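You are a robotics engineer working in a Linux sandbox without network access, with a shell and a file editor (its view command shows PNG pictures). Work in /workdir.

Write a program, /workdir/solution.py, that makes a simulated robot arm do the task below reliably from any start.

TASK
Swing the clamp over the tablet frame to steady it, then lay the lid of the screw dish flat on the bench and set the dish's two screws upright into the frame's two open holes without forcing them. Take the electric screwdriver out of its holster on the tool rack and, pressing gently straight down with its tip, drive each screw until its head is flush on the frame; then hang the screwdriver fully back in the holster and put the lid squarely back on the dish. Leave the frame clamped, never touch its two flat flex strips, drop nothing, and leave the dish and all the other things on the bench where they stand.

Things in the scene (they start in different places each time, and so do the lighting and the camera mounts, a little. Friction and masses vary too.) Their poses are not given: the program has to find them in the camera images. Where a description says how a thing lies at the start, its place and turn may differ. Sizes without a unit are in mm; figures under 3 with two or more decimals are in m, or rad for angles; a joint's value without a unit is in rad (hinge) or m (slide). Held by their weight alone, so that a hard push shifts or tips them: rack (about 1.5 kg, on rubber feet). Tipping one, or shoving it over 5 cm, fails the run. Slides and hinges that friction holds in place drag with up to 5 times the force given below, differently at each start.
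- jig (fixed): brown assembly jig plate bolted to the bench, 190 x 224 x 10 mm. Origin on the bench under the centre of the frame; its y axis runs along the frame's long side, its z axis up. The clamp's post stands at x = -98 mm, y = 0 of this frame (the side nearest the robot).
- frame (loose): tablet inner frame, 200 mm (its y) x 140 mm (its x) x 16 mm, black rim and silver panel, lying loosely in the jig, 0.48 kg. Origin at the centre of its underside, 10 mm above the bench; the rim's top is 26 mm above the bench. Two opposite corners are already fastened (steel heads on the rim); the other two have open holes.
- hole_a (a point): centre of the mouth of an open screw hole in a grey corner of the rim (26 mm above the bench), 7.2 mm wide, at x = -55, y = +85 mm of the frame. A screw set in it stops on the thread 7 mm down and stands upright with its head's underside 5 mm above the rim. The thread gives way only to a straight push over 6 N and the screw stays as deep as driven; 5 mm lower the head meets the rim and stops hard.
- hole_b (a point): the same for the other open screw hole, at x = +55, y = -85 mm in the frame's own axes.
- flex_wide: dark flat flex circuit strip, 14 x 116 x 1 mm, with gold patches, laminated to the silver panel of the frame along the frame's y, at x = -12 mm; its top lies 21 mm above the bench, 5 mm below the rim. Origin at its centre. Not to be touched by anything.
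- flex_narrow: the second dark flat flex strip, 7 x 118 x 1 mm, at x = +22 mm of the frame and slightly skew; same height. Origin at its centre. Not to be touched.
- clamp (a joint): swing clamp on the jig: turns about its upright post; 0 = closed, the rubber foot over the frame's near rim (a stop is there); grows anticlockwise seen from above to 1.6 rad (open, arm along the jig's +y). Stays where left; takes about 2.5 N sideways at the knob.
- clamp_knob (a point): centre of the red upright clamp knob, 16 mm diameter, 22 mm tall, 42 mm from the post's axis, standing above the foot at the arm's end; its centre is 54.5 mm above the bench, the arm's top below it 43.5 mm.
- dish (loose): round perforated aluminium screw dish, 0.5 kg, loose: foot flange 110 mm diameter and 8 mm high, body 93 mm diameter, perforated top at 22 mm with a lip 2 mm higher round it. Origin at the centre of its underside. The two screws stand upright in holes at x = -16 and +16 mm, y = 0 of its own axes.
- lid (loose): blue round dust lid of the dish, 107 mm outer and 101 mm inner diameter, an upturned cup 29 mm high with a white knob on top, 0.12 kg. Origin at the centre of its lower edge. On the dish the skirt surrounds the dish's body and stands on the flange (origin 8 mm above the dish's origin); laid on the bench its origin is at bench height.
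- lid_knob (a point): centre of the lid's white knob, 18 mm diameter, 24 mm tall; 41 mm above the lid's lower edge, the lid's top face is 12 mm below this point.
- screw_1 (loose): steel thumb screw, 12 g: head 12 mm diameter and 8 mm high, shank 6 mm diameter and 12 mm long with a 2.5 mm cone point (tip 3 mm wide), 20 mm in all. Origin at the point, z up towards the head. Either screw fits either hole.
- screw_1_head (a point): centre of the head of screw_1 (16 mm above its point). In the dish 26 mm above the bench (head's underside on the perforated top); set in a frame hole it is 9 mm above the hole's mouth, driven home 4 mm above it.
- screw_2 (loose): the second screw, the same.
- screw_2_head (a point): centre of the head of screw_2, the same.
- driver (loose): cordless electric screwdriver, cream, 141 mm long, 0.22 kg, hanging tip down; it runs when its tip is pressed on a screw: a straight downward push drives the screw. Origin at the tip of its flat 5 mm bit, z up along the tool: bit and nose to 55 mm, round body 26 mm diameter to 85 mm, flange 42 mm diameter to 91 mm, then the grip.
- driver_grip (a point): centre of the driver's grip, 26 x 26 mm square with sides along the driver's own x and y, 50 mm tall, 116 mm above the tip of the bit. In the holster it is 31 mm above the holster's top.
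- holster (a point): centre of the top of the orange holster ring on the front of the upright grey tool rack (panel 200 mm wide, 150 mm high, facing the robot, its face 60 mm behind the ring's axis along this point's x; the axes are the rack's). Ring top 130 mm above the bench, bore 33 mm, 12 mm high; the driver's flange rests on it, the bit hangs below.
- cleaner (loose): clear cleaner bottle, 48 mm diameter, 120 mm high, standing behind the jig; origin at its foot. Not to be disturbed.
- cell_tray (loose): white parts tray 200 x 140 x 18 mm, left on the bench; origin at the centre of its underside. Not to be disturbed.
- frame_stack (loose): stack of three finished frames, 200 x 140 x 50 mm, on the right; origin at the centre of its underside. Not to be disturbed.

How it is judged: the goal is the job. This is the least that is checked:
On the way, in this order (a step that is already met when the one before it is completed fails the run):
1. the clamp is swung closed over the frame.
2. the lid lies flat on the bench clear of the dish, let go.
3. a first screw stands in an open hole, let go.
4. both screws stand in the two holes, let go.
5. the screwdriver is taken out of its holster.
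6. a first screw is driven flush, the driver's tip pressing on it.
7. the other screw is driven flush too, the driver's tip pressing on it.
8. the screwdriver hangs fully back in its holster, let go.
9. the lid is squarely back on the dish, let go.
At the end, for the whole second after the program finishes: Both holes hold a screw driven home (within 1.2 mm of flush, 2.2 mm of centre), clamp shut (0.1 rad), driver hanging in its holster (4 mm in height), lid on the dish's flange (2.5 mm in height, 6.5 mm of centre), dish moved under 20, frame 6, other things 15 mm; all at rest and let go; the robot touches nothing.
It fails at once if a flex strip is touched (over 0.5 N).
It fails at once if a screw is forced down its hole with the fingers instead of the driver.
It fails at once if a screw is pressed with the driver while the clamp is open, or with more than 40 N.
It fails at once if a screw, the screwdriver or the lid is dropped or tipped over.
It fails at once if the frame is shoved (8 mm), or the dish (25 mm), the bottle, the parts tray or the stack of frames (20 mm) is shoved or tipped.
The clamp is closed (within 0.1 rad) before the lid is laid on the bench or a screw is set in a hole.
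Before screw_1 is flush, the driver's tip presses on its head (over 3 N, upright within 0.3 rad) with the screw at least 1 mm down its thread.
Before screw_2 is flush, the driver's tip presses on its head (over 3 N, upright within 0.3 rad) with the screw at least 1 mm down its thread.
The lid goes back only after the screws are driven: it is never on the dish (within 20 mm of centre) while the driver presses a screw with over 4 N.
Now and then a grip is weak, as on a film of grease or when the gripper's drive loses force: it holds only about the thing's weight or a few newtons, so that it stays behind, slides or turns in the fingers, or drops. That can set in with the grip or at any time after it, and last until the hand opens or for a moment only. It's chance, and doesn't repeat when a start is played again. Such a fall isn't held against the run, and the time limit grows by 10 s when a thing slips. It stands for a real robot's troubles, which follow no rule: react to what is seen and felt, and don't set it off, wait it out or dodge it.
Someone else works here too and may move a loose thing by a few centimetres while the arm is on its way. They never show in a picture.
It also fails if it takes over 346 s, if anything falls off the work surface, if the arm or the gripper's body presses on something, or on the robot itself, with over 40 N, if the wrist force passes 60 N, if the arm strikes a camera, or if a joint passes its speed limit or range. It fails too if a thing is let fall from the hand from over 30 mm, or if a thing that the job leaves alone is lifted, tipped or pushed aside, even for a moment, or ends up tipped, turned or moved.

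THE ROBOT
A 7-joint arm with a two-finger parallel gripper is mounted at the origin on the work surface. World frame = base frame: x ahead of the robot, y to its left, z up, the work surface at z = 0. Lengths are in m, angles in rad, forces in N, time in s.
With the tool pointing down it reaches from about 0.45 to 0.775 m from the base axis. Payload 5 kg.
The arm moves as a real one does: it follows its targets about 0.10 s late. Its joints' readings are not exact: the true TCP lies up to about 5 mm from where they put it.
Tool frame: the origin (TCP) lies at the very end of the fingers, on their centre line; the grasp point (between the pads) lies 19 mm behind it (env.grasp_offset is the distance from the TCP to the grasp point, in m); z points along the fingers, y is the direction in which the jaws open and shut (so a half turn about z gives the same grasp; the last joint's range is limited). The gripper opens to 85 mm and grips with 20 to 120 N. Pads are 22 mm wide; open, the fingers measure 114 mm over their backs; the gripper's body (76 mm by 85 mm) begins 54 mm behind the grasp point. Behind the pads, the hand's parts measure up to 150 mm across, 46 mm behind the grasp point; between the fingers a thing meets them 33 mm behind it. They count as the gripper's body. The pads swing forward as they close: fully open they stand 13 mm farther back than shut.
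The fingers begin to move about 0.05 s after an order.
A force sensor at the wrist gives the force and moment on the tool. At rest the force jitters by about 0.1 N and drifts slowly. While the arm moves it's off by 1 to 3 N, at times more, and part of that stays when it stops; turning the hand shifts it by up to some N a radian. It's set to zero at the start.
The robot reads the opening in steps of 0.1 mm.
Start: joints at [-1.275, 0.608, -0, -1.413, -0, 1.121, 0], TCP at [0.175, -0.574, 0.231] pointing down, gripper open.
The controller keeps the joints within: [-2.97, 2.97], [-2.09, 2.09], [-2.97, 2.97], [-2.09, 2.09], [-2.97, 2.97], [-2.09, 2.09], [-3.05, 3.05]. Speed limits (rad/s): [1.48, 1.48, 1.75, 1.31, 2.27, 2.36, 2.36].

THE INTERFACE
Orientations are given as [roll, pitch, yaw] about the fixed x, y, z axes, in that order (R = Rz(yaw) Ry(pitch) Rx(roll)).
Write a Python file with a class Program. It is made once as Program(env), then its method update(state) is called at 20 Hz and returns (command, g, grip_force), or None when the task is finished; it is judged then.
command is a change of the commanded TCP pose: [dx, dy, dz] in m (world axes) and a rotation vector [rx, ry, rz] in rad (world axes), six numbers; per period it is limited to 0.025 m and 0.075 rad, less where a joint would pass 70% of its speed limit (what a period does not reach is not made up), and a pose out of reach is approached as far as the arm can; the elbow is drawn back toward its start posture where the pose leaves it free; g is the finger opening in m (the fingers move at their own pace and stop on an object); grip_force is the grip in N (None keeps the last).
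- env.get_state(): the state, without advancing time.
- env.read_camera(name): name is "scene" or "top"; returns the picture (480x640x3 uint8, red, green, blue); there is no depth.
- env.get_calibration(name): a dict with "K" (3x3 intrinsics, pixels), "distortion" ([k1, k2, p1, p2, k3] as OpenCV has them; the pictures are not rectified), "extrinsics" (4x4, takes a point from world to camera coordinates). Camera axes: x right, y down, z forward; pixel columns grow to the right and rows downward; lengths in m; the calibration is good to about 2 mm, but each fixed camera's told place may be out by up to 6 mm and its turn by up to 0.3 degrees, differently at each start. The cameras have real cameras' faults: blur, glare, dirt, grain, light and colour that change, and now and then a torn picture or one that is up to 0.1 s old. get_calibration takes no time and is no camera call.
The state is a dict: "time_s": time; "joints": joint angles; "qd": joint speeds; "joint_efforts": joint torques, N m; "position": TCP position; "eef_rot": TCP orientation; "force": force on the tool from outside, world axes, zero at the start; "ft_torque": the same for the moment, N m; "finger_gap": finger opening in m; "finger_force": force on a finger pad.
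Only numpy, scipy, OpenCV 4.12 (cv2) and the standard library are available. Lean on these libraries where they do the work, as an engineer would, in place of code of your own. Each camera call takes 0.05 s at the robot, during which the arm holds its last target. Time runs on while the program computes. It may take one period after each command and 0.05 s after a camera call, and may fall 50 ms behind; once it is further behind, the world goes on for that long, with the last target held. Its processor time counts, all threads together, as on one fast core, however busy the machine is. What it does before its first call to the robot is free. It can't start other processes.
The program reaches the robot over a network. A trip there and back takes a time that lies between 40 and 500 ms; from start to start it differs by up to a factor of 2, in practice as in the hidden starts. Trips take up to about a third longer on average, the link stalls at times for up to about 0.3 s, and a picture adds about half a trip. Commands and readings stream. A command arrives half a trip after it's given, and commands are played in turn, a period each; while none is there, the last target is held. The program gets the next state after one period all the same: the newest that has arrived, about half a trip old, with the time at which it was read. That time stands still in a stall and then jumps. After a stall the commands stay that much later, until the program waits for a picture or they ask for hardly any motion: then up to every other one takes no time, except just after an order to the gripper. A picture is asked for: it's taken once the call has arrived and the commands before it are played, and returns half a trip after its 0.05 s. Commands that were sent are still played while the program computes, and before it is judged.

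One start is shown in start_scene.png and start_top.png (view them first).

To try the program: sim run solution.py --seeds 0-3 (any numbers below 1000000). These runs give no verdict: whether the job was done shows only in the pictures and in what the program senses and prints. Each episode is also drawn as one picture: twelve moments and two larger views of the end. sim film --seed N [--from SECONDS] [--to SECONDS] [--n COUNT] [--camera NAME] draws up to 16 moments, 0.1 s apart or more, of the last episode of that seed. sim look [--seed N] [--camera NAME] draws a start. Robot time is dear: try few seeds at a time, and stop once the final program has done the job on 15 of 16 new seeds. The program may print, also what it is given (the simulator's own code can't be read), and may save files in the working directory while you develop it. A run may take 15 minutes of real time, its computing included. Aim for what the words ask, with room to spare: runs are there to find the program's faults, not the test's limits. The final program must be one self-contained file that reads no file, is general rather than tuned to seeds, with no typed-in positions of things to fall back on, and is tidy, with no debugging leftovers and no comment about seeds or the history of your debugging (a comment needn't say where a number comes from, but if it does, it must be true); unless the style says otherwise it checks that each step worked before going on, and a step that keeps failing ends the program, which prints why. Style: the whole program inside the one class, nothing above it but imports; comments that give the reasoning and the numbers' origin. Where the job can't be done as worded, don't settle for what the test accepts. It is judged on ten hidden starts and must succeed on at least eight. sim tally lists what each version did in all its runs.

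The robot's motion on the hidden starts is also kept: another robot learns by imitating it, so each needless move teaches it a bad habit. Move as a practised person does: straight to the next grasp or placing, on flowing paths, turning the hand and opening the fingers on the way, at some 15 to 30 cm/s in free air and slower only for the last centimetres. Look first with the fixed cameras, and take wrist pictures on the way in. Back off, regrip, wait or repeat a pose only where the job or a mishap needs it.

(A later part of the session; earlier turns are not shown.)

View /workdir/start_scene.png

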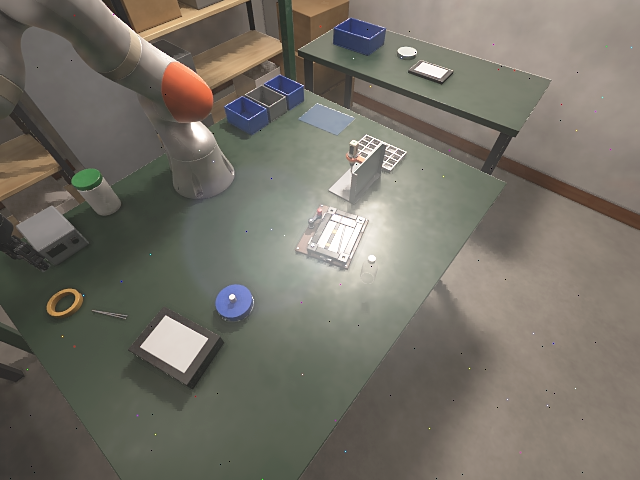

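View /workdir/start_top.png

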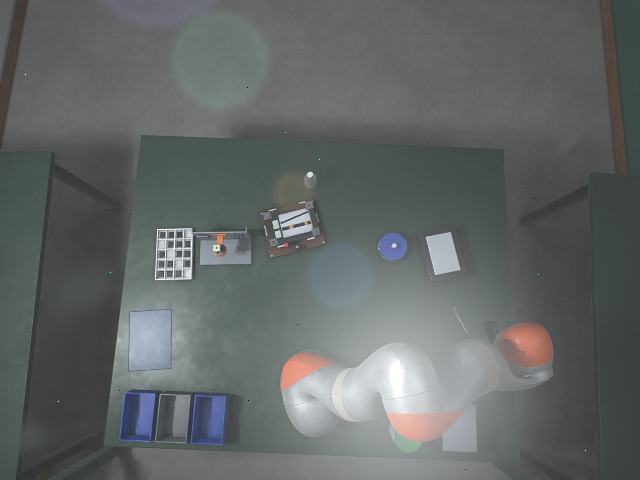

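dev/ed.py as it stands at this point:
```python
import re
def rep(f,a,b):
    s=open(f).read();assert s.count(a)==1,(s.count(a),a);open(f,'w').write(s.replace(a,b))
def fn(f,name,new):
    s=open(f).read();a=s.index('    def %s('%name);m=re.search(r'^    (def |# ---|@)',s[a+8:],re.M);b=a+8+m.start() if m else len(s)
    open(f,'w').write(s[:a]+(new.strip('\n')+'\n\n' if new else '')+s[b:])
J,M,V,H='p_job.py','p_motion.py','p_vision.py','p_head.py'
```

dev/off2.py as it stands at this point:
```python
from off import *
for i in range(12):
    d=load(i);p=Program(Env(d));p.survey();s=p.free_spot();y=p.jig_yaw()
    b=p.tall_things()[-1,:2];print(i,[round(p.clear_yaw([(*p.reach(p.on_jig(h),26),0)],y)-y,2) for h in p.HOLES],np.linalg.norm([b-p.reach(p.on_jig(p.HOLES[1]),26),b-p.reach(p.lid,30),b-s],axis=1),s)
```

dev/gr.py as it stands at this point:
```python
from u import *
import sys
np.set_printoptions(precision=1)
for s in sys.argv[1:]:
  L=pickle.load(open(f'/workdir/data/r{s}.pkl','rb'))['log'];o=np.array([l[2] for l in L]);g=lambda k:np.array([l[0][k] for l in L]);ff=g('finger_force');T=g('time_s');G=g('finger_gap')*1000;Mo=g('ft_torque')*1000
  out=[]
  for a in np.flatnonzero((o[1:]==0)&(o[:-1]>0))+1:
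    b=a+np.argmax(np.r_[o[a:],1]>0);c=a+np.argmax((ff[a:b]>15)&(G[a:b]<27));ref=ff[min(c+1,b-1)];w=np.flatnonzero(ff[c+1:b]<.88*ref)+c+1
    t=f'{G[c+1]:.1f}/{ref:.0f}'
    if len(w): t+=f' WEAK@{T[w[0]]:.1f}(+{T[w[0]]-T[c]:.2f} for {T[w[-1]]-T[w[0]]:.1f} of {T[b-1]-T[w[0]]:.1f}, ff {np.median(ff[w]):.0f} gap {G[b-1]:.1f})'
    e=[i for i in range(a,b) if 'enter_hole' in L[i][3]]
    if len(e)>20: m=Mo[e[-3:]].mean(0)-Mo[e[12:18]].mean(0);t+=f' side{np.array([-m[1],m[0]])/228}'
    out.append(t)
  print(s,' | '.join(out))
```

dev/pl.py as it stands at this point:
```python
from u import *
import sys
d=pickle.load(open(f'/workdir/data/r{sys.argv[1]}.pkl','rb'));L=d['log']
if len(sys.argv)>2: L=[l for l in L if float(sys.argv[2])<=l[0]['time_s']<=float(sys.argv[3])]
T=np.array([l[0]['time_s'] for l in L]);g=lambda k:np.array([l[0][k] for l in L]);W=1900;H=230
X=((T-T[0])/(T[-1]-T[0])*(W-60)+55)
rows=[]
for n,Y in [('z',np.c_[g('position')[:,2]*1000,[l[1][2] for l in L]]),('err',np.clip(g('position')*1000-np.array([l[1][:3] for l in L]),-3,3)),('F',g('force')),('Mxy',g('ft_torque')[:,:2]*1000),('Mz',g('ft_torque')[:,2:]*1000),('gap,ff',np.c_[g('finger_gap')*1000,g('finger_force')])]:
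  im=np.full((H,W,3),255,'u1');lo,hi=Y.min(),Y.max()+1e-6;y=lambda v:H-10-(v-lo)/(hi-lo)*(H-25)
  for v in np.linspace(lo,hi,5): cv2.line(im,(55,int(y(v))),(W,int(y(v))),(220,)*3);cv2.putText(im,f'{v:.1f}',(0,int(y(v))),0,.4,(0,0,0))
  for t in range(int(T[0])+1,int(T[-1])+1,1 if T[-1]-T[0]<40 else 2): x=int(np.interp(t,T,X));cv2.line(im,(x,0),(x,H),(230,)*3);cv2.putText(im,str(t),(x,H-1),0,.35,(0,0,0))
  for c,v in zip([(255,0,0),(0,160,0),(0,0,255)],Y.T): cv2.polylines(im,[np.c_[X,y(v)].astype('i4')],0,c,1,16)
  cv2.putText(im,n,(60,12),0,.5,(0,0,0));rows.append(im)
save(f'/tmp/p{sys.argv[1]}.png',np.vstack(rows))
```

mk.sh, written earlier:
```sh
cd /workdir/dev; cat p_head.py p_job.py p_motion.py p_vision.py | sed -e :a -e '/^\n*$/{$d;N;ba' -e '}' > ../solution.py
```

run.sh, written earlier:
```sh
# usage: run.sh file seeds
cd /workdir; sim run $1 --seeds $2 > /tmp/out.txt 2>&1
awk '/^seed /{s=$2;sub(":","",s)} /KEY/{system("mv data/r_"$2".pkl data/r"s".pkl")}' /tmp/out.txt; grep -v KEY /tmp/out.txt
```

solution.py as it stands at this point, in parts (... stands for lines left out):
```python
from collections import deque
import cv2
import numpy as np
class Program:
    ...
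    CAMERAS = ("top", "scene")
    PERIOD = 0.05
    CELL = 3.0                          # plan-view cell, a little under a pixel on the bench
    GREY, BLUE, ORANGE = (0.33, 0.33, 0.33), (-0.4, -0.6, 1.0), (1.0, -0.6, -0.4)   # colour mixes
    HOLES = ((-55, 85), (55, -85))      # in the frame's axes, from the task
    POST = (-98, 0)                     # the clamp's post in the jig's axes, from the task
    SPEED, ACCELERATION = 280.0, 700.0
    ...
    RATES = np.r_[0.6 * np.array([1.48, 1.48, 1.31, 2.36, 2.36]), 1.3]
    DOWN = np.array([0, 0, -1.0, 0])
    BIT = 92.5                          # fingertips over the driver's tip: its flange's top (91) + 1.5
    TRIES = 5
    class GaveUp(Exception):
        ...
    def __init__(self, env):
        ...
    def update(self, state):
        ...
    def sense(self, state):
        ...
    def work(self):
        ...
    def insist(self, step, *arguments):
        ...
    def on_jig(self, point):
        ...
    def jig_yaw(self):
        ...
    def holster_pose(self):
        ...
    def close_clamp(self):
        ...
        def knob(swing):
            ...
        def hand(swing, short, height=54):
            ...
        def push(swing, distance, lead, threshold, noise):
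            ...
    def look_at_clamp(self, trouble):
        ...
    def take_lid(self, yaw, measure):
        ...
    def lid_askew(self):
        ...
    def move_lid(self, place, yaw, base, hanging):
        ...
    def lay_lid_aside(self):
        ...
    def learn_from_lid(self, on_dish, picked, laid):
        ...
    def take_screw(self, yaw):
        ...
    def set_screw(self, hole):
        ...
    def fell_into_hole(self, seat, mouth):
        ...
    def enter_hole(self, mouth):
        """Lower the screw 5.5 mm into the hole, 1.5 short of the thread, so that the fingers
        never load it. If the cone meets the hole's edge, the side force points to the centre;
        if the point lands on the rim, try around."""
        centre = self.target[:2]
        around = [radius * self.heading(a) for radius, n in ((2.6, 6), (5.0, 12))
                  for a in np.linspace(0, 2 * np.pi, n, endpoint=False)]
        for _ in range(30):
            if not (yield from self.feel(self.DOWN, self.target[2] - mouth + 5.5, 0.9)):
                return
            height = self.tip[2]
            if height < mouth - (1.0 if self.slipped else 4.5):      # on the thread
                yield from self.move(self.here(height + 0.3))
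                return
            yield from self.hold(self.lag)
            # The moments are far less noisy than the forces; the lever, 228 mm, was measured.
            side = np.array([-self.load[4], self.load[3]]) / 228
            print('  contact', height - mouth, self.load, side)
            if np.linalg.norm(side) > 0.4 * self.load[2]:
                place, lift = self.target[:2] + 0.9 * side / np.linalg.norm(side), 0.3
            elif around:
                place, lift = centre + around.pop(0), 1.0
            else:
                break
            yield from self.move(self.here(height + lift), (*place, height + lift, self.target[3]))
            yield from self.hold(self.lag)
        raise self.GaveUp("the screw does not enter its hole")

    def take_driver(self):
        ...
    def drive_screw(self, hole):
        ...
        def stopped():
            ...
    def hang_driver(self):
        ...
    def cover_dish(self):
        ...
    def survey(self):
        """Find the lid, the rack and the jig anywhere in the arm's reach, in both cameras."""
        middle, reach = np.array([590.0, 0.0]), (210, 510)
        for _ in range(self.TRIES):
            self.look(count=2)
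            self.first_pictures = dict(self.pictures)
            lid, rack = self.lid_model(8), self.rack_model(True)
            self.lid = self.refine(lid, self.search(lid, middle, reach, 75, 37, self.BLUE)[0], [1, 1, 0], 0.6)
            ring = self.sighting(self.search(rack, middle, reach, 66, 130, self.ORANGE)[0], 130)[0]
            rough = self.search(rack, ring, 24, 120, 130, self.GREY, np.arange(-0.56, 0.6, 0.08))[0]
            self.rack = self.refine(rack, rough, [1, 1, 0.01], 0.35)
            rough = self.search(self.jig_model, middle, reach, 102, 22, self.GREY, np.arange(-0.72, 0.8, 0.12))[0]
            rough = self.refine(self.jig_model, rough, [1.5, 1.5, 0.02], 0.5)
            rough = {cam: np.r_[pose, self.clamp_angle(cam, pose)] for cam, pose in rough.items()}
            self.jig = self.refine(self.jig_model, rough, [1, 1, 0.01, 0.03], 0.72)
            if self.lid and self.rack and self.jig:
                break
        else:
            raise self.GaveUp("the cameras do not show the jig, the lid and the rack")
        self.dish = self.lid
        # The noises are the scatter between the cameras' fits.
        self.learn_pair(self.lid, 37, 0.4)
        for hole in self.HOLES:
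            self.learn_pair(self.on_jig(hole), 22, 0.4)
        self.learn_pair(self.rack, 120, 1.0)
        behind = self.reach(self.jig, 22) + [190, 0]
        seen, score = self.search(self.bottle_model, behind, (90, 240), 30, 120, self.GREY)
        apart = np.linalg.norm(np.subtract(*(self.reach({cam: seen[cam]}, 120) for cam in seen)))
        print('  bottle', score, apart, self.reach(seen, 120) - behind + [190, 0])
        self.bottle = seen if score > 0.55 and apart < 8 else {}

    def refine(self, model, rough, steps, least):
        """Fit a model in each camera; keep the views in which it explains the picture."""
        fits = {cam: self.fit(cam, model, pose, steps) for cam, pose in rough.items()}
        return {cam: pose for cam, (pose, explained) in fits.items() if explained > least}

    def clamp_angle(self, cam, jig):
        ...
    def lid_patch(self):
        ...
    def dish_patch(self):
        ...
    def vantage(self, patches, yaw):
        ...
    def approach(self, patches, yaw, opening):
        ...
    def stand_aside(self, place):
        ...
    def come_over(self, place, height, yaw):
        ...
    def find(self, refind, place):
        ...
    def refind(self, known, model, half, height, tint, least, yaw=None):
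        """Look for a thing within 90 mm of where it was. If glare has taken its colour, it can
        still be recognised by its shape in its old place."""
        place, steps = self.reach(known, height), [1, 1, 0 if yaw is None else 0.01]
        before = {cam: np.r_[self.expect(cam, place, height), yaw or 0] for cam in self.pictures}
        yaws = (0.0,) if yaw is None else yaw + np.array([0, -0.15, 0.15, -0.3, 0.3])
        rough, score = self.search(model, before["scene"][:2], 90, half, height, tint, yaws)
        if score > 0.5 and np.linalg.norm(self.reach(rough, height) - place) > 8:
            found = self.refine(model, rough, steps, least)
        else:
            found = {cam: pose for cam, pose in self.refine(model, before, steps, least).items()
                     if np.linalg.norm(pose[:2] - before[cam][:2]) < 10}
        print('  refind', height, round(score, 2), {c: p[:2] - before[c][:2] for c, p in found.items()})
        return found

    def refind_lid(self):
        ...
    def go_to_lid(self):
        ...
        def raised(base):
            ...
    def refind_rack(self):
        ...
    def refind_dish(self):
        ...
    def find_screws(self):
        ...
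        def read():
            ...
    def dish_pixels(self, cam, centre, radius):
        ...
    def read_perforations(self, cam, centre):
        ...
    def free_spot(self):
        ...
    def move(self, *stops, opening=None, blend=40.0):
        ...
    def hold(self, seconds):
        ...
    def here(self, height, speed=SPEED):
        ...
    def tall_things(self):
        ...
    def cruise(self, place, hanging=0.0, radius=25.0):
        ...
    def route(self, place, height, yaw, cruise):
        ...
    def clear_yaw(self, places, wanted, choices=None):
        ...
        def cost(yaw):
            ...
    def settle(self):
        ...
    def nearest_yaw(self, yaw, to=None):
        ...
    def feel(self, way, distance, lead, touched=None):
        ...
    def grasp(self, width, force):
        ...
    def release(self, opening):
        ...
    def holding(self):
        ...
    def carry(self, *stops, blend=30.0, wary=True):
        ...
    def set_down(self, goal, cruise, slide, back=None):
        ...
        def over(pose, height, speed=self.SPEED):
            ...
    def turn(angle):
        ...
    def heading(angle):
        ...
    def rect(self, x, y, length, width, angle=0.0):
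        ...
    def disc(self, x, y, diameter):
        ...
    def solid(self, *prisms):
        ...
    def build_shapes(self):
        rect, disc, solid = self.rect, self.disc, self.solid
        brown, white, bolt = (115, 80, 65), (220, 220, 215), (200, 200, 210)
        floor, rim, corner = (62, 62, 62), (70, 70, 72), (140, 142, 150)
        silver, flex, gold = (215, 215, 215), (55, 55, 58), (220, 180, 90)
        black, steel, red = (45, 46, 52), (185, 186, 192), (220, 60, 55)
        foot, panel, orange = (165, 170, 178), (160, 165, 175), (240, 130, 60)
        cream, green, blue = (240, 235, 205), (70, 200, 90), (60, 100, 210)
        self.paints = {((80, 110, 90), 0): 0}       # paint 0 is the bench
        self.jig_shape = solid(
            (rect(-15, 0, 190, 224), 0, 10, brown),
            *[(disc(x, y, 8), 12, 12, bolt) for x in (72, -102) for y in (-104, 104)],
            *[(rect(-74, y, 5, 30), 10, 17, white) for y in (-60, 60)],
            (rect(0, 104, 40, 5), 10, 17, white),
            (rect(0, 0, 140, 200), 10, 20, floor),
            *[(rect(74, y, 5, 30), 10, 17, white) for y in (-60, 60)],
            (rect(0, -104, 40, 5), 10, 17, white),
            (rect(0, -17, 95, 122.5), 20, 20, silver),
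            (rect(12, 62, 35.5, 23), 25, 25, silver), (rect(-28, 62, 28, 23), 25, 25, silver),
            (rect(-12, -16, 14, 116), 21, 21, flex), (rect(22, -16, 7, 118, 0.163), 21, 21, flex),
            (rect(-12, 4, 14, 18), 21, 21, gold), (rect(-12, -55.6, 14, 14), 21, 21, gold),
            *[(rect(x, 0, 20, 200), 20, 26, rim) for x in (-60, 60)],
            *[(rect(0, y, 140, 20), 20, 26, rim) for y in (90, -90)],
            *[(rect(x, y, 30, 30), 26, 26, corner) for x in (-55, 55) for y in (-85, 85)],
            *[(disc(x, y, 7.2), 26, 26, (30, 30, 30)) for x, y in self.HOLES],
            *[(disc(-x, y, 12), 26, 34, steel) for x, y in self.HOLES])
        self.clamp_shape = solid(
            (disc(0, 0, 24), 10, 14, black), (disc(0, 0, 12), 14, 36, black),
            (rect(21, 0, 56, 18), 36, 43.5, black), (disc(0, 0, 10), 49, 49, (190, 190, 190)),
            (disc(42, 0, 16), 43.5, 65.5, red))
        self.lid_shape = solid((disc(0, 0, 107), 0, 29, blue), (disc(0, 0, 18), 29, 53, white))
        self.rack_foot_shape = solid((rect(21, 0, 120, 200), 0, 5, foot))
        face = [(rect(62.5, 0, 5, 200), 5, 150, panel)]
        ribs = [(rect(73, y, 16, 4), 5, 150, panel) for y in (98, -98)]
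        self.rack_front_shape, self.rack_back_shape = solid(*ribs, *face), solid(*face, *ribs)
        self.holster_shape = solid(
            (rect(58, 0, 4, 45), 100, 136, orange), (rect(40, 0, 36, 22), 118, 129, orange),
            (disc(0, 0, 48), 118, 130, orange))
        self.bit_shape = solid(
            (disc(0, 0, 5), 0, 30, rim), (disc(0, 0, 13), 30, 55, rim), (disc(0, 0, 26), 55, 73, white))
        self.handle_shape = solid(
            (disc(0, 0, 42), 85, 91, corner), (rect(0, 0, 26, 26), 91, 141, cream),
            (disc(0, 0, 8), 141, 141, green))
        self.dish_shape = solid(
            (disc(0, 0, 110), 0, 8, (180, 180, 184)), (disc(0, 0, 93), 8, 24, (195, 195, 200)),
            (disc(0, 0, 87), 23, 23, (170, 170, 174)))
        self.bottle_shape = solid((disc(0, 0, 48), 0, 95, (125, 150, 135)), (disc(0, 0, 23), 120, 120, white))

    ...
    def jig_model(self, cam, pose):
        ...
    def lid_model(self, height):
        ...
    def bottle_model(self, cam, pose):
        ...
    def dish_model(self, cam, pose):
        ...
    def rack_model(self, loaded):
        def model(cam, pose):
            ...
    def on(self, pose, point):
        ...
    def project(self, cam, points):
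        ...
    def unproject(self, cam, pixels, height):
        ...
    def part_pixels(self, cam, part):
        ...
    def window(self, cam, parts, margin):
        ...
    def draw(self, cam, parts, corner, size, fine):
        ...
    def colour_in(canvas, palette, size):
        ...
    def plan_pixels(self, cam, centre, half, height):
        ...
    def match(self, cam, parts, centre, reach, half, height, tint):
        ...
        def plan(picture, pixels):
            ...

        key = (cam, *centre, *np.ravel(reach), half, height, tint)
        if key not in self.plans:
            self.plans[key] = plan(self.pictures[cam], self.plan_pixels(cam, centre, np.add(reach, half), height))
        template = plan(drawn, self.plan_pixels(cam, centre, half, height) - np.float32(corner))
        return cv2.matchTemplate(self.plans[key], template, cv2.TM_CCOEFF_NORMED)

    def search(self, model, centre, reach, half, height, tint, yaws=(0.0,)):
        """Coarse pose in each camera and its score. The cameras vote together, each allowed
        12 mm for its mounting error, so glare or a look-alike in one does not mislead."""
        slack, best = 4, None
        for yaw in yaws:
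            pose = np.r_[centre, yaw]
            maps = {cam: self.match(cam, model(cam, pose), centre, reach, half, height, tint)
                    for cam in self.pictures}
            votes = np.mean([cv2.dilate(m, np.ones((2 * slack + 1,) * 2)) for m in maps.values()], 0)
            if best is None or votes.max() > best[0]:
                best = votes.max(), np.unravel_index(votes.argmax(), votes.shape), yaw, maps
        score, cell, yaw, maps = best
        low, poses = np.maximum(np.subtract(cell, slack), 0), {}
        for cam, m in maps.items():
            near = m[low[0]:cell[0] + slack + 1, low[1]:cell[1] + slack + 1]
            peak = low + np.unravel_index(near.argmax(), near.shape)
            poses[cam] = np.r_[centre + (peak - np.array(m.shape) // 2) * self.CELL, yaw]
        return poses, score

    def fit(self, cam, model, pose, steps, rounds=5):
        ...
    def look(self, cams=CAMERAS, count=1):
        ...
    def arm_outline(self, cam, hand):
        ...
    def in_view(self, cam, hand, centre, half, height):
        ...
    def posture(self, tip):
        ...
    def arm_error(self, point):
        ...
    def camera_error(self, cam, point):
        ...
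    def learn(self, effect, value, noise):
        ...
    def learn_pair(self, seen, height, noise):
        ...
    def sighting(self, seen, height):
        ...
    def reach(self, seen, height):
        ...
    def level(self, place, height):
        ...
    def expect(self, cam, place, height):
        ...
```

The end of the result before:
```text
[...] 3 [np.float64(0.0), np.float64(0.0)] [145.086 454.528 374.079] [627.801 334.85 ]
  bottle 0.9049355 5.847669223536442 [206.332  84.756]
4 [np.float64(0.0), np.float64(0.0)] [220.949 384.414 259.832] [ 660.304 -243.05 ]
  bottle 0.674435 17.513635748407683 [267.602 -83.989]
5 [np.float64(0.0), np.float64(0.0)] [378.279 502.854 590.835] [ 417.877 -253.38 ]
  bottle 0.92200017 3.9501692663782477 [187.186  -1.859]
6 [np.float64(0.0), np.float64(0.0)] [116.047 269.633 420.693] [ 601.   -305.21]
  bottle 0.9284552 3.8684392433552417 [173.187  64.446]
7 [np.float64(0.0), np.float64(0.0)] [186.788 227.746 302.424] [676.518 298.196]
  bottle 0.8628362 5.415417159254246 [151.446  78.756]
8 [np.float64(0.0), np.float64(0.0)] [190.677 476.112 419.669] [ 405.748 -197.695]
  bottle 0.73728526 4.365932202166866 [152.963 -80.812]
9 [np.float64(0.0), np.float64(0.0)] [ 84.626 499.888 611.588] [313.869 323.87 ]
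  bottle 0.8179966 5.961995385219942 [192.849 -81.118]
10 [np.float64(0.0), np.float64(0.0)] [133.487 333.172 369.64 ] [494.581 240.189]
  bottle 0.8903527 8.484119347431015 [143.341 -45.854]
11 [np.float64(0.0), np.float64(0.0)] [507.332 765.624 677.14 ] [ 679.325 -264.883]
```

```bash
cd /workdir/dev; python3 - <<'E'
from ed import *
rep(V,"(disc(0, 0, 23), 120, 120, white)","(disc(0, 0, 23), 108, 120, white)")
s=open(J).read();a=s.index("        behind = self.reach(self.jig");b=s.index("    def refine")
open(J,'w').write(s[:a]+'''        # The bottle only has to be avoided, so one clear view of its white cap will do.
        behind = self.reach(self.jig, 22) + [200, 0]
        seen, score = max((self.search(self.bottle_model, behind, (105, 240), 30, 120, self.GREY, cams=[cam])
                           for cam in self.CAMERAS), key=lambda result: result[1])
        print('  bottle', score, list(seen), self.reach(seen, 120) - behind + [200, 0])
        self.bottle = seen if score > 0.75 else {}

'''+s[b:])
rep(V,"yaws=(0.0,))","yaws=(0.0,), cams=None)")
rep(V,"for cam in self.pictures}","for cam in cams or self.pictures}")
rep(J,"> 1.8:","> 2.2:")
E
sh mk.sh; OPENBLAS_NUM_THREADS=1 python3 off2.py | grep bottle; cat ../solution.py wrap.py > t.py; sh run.sh dev/t.py 2,3,4,9; python3 gr.py 2 3 4 9
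```

```text
  bottle 0.9135059 ['top'] [256.258 118.381]
  bottle 0.9146901 ['top'] [177.509  89.929]
  bottle 0.9259779 ['scene'] [157.185 -38.335]
  bottle 0.9124599 ['top'] [ 177.453 -132.425]
  bottle 0.9261563 ['top'] [204.429  84.391]
  bottle 0.9270111 ['top'] [210.17  -25.829]
  bottle 0.93931836 ['top'] [186.22   -2.046]
  bottle 0.9430124 ['top'] [172.256  64.592]
  bottle 0.9383709 ['top'] [149.845  78.05 ]
  bottle 0.81347305 ['top'] [151.785 -80.922]
  bottle 0.90210086 ['top'] [188.108 -82.309]
  bottle 0.90755975 ['scene'] [145.437 -46.968]
seed 2: stopped at 21.90 s: the program stopped with an error, or used up its computing time (21.9 s, 0.26 s of it while the program computed)
  peaks (forces smoothed over 0.04 s; joint_speed as a share of its limit): {'wrist_N': 22.32, 'joint_speed': 0.48}
  printed:
    Traceback (most recent call last):
      File "/workdir/dev/t.py", line 1297, in update
        try: r=super().update(st)
               ~~~~~~~~~~~~~~^^^^
      File "/workdir/dev/t.py", line 65, in update
        pose = next(self.job, None)
      File "/workdir/dev/t.py", line 1309, in work
        yield from super().work()
      File "/workdir/dev/t.py", line 101, in work
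        yield from self.insist(self.set_screw, hole)
      File "/workdir/dev/t.py", line 113, in insist
        trouble = yield from step(*arguments)
                  ^^^^^^^^^^^^^^^^^^^^^^^^^^^
      File "/workdir/dev/t.py", line 287, in set_screw
        mouth = self.level(seat, 26 + self.POINT)
                                      ^^^^^^^^^^
    AttributeError: 'Program' object has no attribute 'POINT'. Did you mean: 'POST'?
      bottle 0.92625725 ['scene'] [157.18 -38.45]
      learn [3.59] [3.84] True
      learn [1.16] [3.72] True
      refind 37.0 0.97 {'scene': array([-0.27,  0.25])}
      learn [0.99] [1.45] True
      refind 29 0.94 {'scene': array([-0.95, -1.63])}
      learn [1.14] [1.5] True
      learn [-0.55] [0.72] True
seed 3: stopped at 20.18 s: the program stopped with an error, or used up its computing time (20.18 s, 0.36 s of it while the program computed)
  peaks (forces smoothed over 0.04 s; joint_speed as a share of its limit): {'wrist_N': 30.84, 'joint_speed': 0.56}
  printed:
    Traceback (most recent call last):
      File "/workdir/dev/t.py", line 1297, in update
        try: r=super().update(st)
               ~~~~~~~~~~~~~~^^^^
      File "/workdir/dev/t.py", line 65, in update
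        pose = next(self.job, None)
      File "/workdir/dev/t.py", line 1309, in work
        yield from super().work()
      File "/workdir/dev/t.py", line 101, in work
        yield from self.insist(self.set_screw, hole)
      File "/workdir/dev/t.py", line 113, in insist
        trouble = yield from step(*arguments)
                  ^^^^^^^^^^^^^^^^^^^^^^^^^^^
      File "/workdir/dev/t.py", line 287, in set_screw
        mouth = self.level(seat, 26 + self.POINT)
                                      ^^^^^^^^^^
    AttributeError: 'Program' object has no attribute 'POINT'. Did you mean: 'POST'?
      bottle 0.9147768 ['top'] [ 177.56 -132.54]
      learn [3.64] [3.78] True
      learn [1.61] [3.57] True
      refind 37.0 0.97 {'scene': array([-0.06,  0.06])}
      learn [0.45] [1.23] True
      refind 29 0.97 {'scene': array([ 0.25, -0.14])}
      learn [0.32] [1.16] True
      learn [-0.17] [0.84] True
seed 4: stopped at 22.92 s: the program stopped with an error, or used up its computing time (22.92 s, 0.33 s of it while the program computed)
  peaks (forces smoothed over 0.04 s; joint_speed as a share of its limit): {'wrist_N': 28.45, 'joint_speed': 0.58}
  printed:
    Traceback (most recent call last):
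      File "/workdir/dev/t.py", line 1297, in update
        try: r=super().update(st)
               ~~~~~~~~~~~~~~^^^^
      File "/workdir/dev/t.py", line 65, in update
        pose = next(self.job, None)
      File "/workdir/dev/t.py", line 1309, in work
        yield from super().work()
      File "/workdir/dev/t.py", line 101, in work
        yield from self.insist(self.set_screw, hole)
      File "/workdir/dev/t.py", line 113, in insist
        trouble = yield from step(*arguments)
                  ^^^^^^^^^^^^^^^^^^^^^^^^^^^
      File "/workdir/dev/t.py", line 287, in set_screw
        mouth = self.level(seat, 26 + self.POINT)
                                      ^^^^^^^^^^
    AttributeError: 'Program' object has no attribute 'POINT'. Did you mean: 'POST'?
      bottle 0.92416096 ['top'] [204.5   84.42]
      learn [-2.39] [3.87] True
      learn [4.96] [3.7] True
      refind 37.0 0.57 {'scene': array([0.37, 0.23])}
      learn [0.33] [1.31] True
      refind 29 0.96 {'scene': array([-0.4 , -2.31])}
      learn [0.52] [0.98] True
      learn [-1.61] [1.22] True
seed 9: stopped at 23.47 s: the program stopped with an error, or used up its computing time (23.47 s, 0.41 s of it while the program computed)
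  peaks (forces smoothed over 0.04 s; joint_speed as a share of its limit): {'wrist_N': 33.99, 'joint_speed': 0.43}
  printed:
    Traceback (most recent call last):
      File "/workdir/dev/t.py", line 1297, in update
        try: r=super().update(st)
               ~~~~~~~~~~~~~~^^^^
      File "/workdir/dev/t.py", line 65, in update
        pose = next(self.job, None)
      File "/workdir/dev/t.py", line 1309, in work
        yield from super().work()
      File "/workdir/dev/t.py", line 101, in work
        yield from self.insist(self.set_screw, hole)
      File "/workdir/dev/t.py", line 113, in insist
        trouble = yield from step(*arguments)
                  ^^^^^^^^^^^^^^^^^^^^^^^^^^^
      File "/workdir/dev/t.py", line 287, in set_screw
        mouth = self.level(seat, 26 + self.POINT)
                                      ^^^^^^^^^^
    AttributeError: 'Program' object has no attribute 'POINT'. Did you mean: 'POST'?
      bottle 0.80549395 ['top'] [151.61 -79.48]
      learn [4.07] [4.04] True
      learn [-0.04] [3.9] True
      refind 37.0 0.66 {'scene': array([0.04, 0.13])}
      learn [0.73] [1.24] True
      refind 29 0.84 {'scene': array([1.33, 0.08])}
      learn [1.32] [1.4] True
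      learn [-0.65] [1.2] True
seed 2 drawn, picture: /workdir/pics/film_30_2.png
seed 3 drawn, picture: /workdir/pics/film_30_3.png
seed 4 drawn, picture: /workdir/pics/film_30_4.png
seed 9 drawn, picture: /workdir/pics/film_30_9.png
4 run
2 16.9/25
3 16.9/25
4 16.9/25
9 16.9/25
```

```bash
cd /workdir/dev; python3 - <<'E'
from ed import *
rep(H,"    BIT =","    POINT = 13.5                        # fingertips over a screw's point: its shank (12) + 1.5\n    BIT =")
E
cat >> mk.sh <<'E'
python3 - <<'F'
import ast
t=ast.parse(open('../solution.py').read());c=t.body[-1]
d={n.name for n in c.body if hasattr(n,'name')}|{x.id for n in c.body if isinstance(n,ast.Assign) for x in ast.walk(n) if isinstance(x,ast.Name) and isinstance(x.ctx,ast.Store)}
A=[n for n in ast.walk(c) if isinstance(n,ast.Attribute) and getattr(n.value,'id','')=='self']
d|={n.attr for n in A if isinstance(n.ctx,ast.Store)};u={n.attr for n in A if isinstance(n.ctx,ast.Load)}
print('undefined',u-d,'unused',d-u)
F
cat ../solution.py wrap.py > t.py
E
sh mk.sh; sh run.sh dev/t.py 9,12; python3 gr.py 9 12
```

```text
undefined set() unused {'update', '__init__'}
seed 9: ran (112.32 s, 0.39 s of it while the program computed)
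  peaks (forces smoothed over 0.04 s; joint_speed as a share of its limit): {'wrist_N': 33.99, 'joint_speed': 0.57}
  printed:
      bottle 0.80549395 ['top'] [151.61 -79.48]
      learn [4.07] [4.04] True
      learn [-0.05] [3.9] True
      refind 37.0 0.68 {'scene': array([-0.06,  0.11])}
      learn [0.75] [1.24] True
      refind 29 0.84 {'scene': array([1.25, 0.21])}
      learn [1.27] [1.4] True
      learn [-0.76] [1.2] True
      refind 22 0.58 {'scene': array([-0.1 , -0.24])}
      dish scene [-0.75  1.03  0.46] [0.94 1.51] [ 0.04  0.53  0.02 18.01]
      refind 22 0.57 {'scene': array([-0.06, -0.27])}
      dish scene [-0.94  0.85  0.47] [1.02 1.44] [ 0.03  2.44  0.05 16.9 ]
      ASIDE
      refind 22 0.74 {'top': array([-1.33,  1.09]), 'scene': array([-0.15,  0.13])}
      dish top [ 1.96 -0.06  0.21] [2.73 2.85] [0.32 1.92 0.29 0.16]
      dish scene [-0.77  0.44  0.46] [0.99 1.4 ] [ 0.04  3.89  0.07 17.78]
      line 1.780235837034216 False 1.780235837034216
    set_screw: the screw stayed behind
      refind 22 0.57 {'scene': array([-0.23, -0.78])}
      dish scene [ 0.04 -2.41  1.23] [0.99 1.32] [31.79  0.02  0.03  0.03]
      line 1.780235837034216 False 1.832595714594046
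    set_screw: the screw stayed behind
      refind 22 0.58 {'scene': array([-0.2 , -0.76])}
      dish scene [-0.11 -2.21  1.21] [0.99 1.17] [39.47  0.04  0.06  0.02]
      line 1.780235837034216 False 1.832595714594046
      refind 22 0.59 {'scene': array([-0.31, -0.68])}
      dish scene [-0.07  0.76  0.15] [1.24 1.21] [ 0.12 13.07  0.14  0.28]
      line 1.780235837034216 False 2.0943951023931953
      refind 130 0.91 {'scene': array([0.01, 0.02])}
      driven [-0.31  5.22 -0.13  6.22] [  -0.11    0.09    9.83   45.46 -123.12   -4.33]
      driven [-0.22  5.18 -0.03  6.21] [  0.29  -0.3    9.4   31.29 -39.46   2.94]
      refind 130 0.8 {'scene': array([-0.19, -0.02])}
      hung 0.3037029622071259 [ -0.38   0.24   2.89 100.51  86.55  18.84]
      refind 29 0.92 {'scene': array([-0.31,  0.44])}
      refind 22 0.64 {'scene': array([-0.35, -0.78])}
      dish scene [-0.9  0.1  0.2] [1.45 1.81] [0.06 0.25 0.21 0.19]
    Done: frame clamped, both screws flush, driver in its holster, lid on the dish.
seed 12: ran (68.62 s, 0.35 s of it while the program computed)
  peaks (forces smoothed over 0.04 s; joint_speed as a share of its limit): {'wrist_N': 26.3, 'joint_speed': 0.52}
  printed:
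      bottle 0.9065779 ['scene'] [ 182.19 -151.83]
      learn [6.92] [3.91] True
      learn [3.78] [3.77] True
      refind 37.0 0.98 {'scene': array([-0.2 ,  0.37])}
      learn [0.94] [1.1] True
      refind 29 0.97 {'scene': array([-1.3 ,  0.26])}
      learn [1.14] [1.92] True
      learn [1.31] [1.16] True
      refind 22 0.85 {'scene': array([ 0.31, -0.09])}
      dish scene [-0.51  0.31  0.95] [6.31 6.56] [ 0.64 28.82  0.37 29.33]
      line 2.521278180587987 True 2.5132741228718345
      refind 22 0.84 {'scene': array([ 0.51, -0.13])}
      dish scene [-0.61  0.15  0.95] [7.06 6.35] [ 1.08 18.3   0.87  0.51]
      line 2.521278180587987 True 2.7750735106709836
      refind 130 0.93 {'scene': array([-0.86,  0.46])}
      driven [-0.36  5.16 -0.12  6.09] [ -0.93   0.     9.95 -64.71 242.92   1.28]
      driven [-0.44  5.14 -0.18  6.31] [ -0.51  -0.21  10.08 -51.23 205.37  -4.36]
      refind 130 0.89 {'scene': array([-0.8,  0.5])}
      hung 0.24834277402840144 [ -0.58  -0.1    3.51 -52.23  94.07   3.67]
      refind 29 0.95 {'scene': array([-0.85,  0.14])}
      refind 22 0.85 {'scene': array([ 0.55, -0.45])}
      dish scene [-0.65  0.54  0.95] [6.14 5.79] [0.86 0.92 0.65 0.64]
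    Done: frame clamped, both screws flush, driver in its holster, lid on the dish.
seed 9 drawn, picture: /workdir/pics/film_32_9.png
seed 12 drawn, picture: /workdir/pics/film_32_12.png
2 run
9 16.9/25 | 10.1/20 WEAK@33.8(+0.21 for 0.6 of 0.6, ff 0 gap 0.0) | 10.1/20 WEAK@43.4(+0.20 for 0.5 of 0.5, ff 0 gap 0.0) | 10.1/20 side[0.4 0.2] | 10.1/20 side[-0.  0.] | 25.2/78 | 16.9/25
12 17.0/25 | 10.1/20 side[-0.4 -0.5] | 10.1/20 side[-0.5  0.1] | 25.2/78 | 16.9/25 WEAK@63.7(+1.66 for 1.8 of 1.8, ff 18 gap 17.2)
```

```bash
cd /workdir/dev; python3 - <<'E'
from ed import *
rep(J,'''self.target[2] - mouth + 5.5, 0.9)):
                return
''','''self.target[2] - mouth + clear, 0.9)):
                yield from self.carry(self.here(mouth - 5.5, 12), wary=False)
                return
''')
rep(J,'''        for _ in range(30):
''','''        clear = 5.5 if self.slipped else 3.8      # with the cone (2.5) in, nothing is in the way
        for _ in range(30):
''')
s=open('mk.sh').read()
s=s.replace("> ../solution.py","> full.py; grep -v \"^ *print('  \" full.py > ../solution.py").replace("cat ../solution.py wrap.py","cat full.py wrap.py")
open('mk.sh','w').write(s)
E
sh mk.sh; cat > e3.py <<'E'
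    n=0;k=0;c=0
    def shift(s,d,v):
        return {c:p+np.r_[v,np.zeros(len(p)-2)] for c,p in d.items()}
    def lay_lid_aside(s):
        s.n+=1
        if s.n==1: s.dish=s.lid=s.shift(s.lid,[25,-30]);s.rack=s.shift(s.rack,[-25,25])
        return (yield from super().lay_lid_aside())
    def drive_screw(s,h):
        s.k+=1;g=super().drive_screw(h)
        while True:
            try: p=next(g)
            except StopIteration as e: return e.value
            if s.k==1 and s.tip[2]<129.5: s.slipped=True
            yield p
    def cover_dish(s):
        s.c+=1;D=s.reach(s.dish,22)
        if s.c==1: s.dish=s.shift(s.dish,[-20,25])
        g=super().cover_dish();done=False
        while True:
            try: p=next(g)
            except StopIteration as e: return e.value
            if s.c==1 and not done and s.firm_grip and np.linalg.norm(p[:2]-D)<75:
                done=True;z=s.target[2];yield from s.move(s.here(62));yield from s.hold(.3);s.opening=40;yield from s.hold(.6);yield from s.move(s.here(z));s.opening=0;yield from s.hold(1)
            yield p
E
cat t.py e3.py > t3.py; sh run.sh dev/t3.py 7-8; python3 gr.py 7 8; python3 pl.py 8
```

View /tmp/p8.png

```text
undefined set() unused {'update', '__init__'}
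seed 7: ran (100.87 s, 0.53 s of it while the program computed)
  peaks (forces smoothed over 0.04 s; joint_speed as a share of its limit): {'wrist_N': 19.88, 'joint_speed': 0.59}
  printed:
      bottle 0.94336516 ['top'] [172.3   64.69]
      learn [0.5] [3.81] True
      learn [3.04] [3.66] True
      refind 37.0 0.97 {'scene': array([-24.98,  30.07])}
      learn [0.47] [1.27] True
      refind 29 0.97 {'scene': array([0.97, 0.56])}
      learn [1.] [1.43] True
      learn [-1.37] [1.16] True
      refind 22 0.79 {'scene': array([ 0.98, -0.26])}
      dish scene [-1.22  0.74  0.59] [6.87 6.4 ] [ 0.24 11.95  0.59  6.87]
      line 2.1610955833611314 True 2.146754979953025
      refind 22 0.8 {'scene': array([ 0.06, -0.09])}
      dish scene [-0.07 -0.03  0.6 ] [8.42 5.25] [ 0.61 13.86  1.11  0.47]
      line 2.171100655506322 True 2.146754979953025
      refind 130 0.93 {'scene': array([ 23.39, -24.94])}
    drive_screw: the driver slipped in the fingers
      hung 0.32798707843642205 [-0.7  -0.18  2.21 37.22 69.16  5.56]
      driven [-0.42  5.25 -0.27  6.55] [   0.77    0.47   10.18   81.02 -272.37   -9.45]
      driven [-0.44  5.14 -0.22  5.74] [ -0.04   0.08   9.23  50.38 -93.5   15.77]
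      refind 130 0.8 {'scene': array([-0.02,  0.25])}
      hung 0.26695848627113605 [ -0.68   0.4    3.37 123.16 130.62  11.01]
      refind 29 0.97 {'scene': array([0.14, 0.21])}
      refind 22 0.8 {'scene': array([ 21.08, -25.53])}
      dish scene [-1.06  0.56  0.6 ] [8.51 6.61] [0.88 1.05 1.47 1.18]
    cover_dish: the lid slipped on the way or did not come to rest at the right height
      ASIDE
      fallen lid 12 82.8667408201919
      refind 41.5 0.89 {'scene': array([0.13, 0.68])}
    lay_lid_aside: the lid slipped on the way or did not come to rest at the right height
      ASIDE
      fallen lid 1 174.1139643228243
    cover_dish: the lid lay askew and had to be laid flat first
      refind 29 0.97 {'top': array([ 0.14, -0.46]), 'scene': array([-0.21,  0.32])}
      refind 22 0.84 {'top': array([-0.13, -0.73]), 'scene': array([ 1.41, -0.65])}
      dish top [-0.08  0.22  0.6 ] [5.1  4.98] [0.38 0.99 0.44 0.74]
      dish scene [-1.4   0.66  0.59] [8.48 6.48] [0.58 1.09 1.35 1.16]
    Done: frame clamped, both screws flush, driver in its holster, lid on the dish.
seed 8: ran (126.47 s, 0.39 s of it while the program computed)
  peaks (forces smoothed over 0.04 s; joint_speed as a share of its limit): {'wrist_N': 20.54, 'joint_speed': 0.57}
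  printed:
      bottle 0.93935484 ['top'] [149.85  78.51]
      learn [7.7] [3.76] True
      learn [4.55] [3.71] True
      refind 37.0 0.93 {'scene': array([-25.13,  30.07])}
      learn [1.06] [1.23] True
      refind 29 0.94 {'scene': array([-2.69, -0.83])}
      learn [2.59] [2.04] True
      learn [0.7] [1.23] True
      refind 22 0.82 {'scene': array([ 0.03, -0.21])}
      dish scene [-0.41  0.55  0.24] [5.8 5.9] [15.86  0.78  8.28  1.  ]
      line 0.24012173148457017 True 0.47123889803846897
    set_screw: the screw stayed behind
      refind 22 0.82 {'scene': array([ 0.21, -0.46])}
      dish scene [-0.32  0.42  0.24] [6.26 7.47] [37.11  1.08 33.22  0.84]
      line 0.24012173148457017 True 0.36651914291880916
      refind 22 0.79 {'scene': array([ 0.19, -0.46])}
      dish scene [-0.28  0.52  0.24] [5.39 5.59] [16.23  0.63  0.5   0.93]
      line 0.24012173148457017 True 0.5235987755982988
      refind 130 0.92 {'scene': array([ 24.86, -24.19])}
    drive_screw: the driver slipped or missed the screw
      refind 130 0.86 {'scene': array([0.04, 0.16])}
      hung 31.905286883973304 [-0.12  0.05  1.58  3.79  7.03  6.35]
      driven [-2.64  2.76  0.01  6.75] [ -0.28   0.18  10.26 -45.65  65.44  -3.71]
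      driven [-0.22  5.23 -0.05  6.23] [-0.03  0.16  9.9  -7.22 -0.16 -7.42]
      refind 130 0.85 {'scene': array([0.18, 0.1 ])}
      hung 0.4213022324389044 [ -0.48  -0.35   2.41 -27.71 114.69   5.54]
      refind 29 0.94 {'scene': array([-0.35, -0.01])}
      refind 22 0.8 {'scene': array([ 20.35, -25.72])}
      dish scene [-0.42  0.7   0.24] [7.73 7.38] [1.15 1.08 0.92 1.21]
    cover_dish: the lid slipped on the way or did not come to rest at the right height
      ASIDE
      fallen lid 12 79.12303556230547
      refind 41.5 0.84 {'top': array([-0.21, -0.07]), 'scene': array([-1.42, -0.02])}
    lay_lid_aside: the lid slipped on the way or did not come to rest at the right height
      ASIDE
      fallen lid 0 164.28955728238597
    cover_dish: the lid lay askew and had to be laid flat first
      refind 29 0.97 {'scene': array([-0.54,  0.28])}
      refind 22 0.79 {'scene': array([19.1 , -5.86])}
      dish scene [-0.21  0.17  0.11] [6.07 6.05] [0.25 0.19 0.55 0.56]
    Done: frame clamped, both screws flush, driver in its holster, lid on the dish.
seed 7 drawn, picture: /workdir/pics/film_34_7.png
seed 8 drawn, picture: /workdir/pics/film_34_8.png
2 run
7 16.9/25 | 10.1/20 side[0.6 0.2] | 10.1/20 side[-0. -0.] | 25.2/78 WEAK@41.1(+0.55 for 3.8 of 3.8, ff 67 gap 25.3) | 25.2/78 | 16.9/25 | 40.0/0 | 16.8/26 | 16.9/25
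8 16.9/25 | 10.1/20 WEAK@25.1(+0.24 for 0.7 of 0.7, ff 0 gap 0.0) | 10.1/20 WEAK@34.2(+5.15 for 0.1 of 0.4, ff 2 gap 9.1) side[-0. -0.] | 10.1/20 side[-0.9  0.4] | 25.2/78 | 25.7/23 | 25.2/78 | 16.9/25 | 40.0/0 | 16.8/26 | 16.9/25
```

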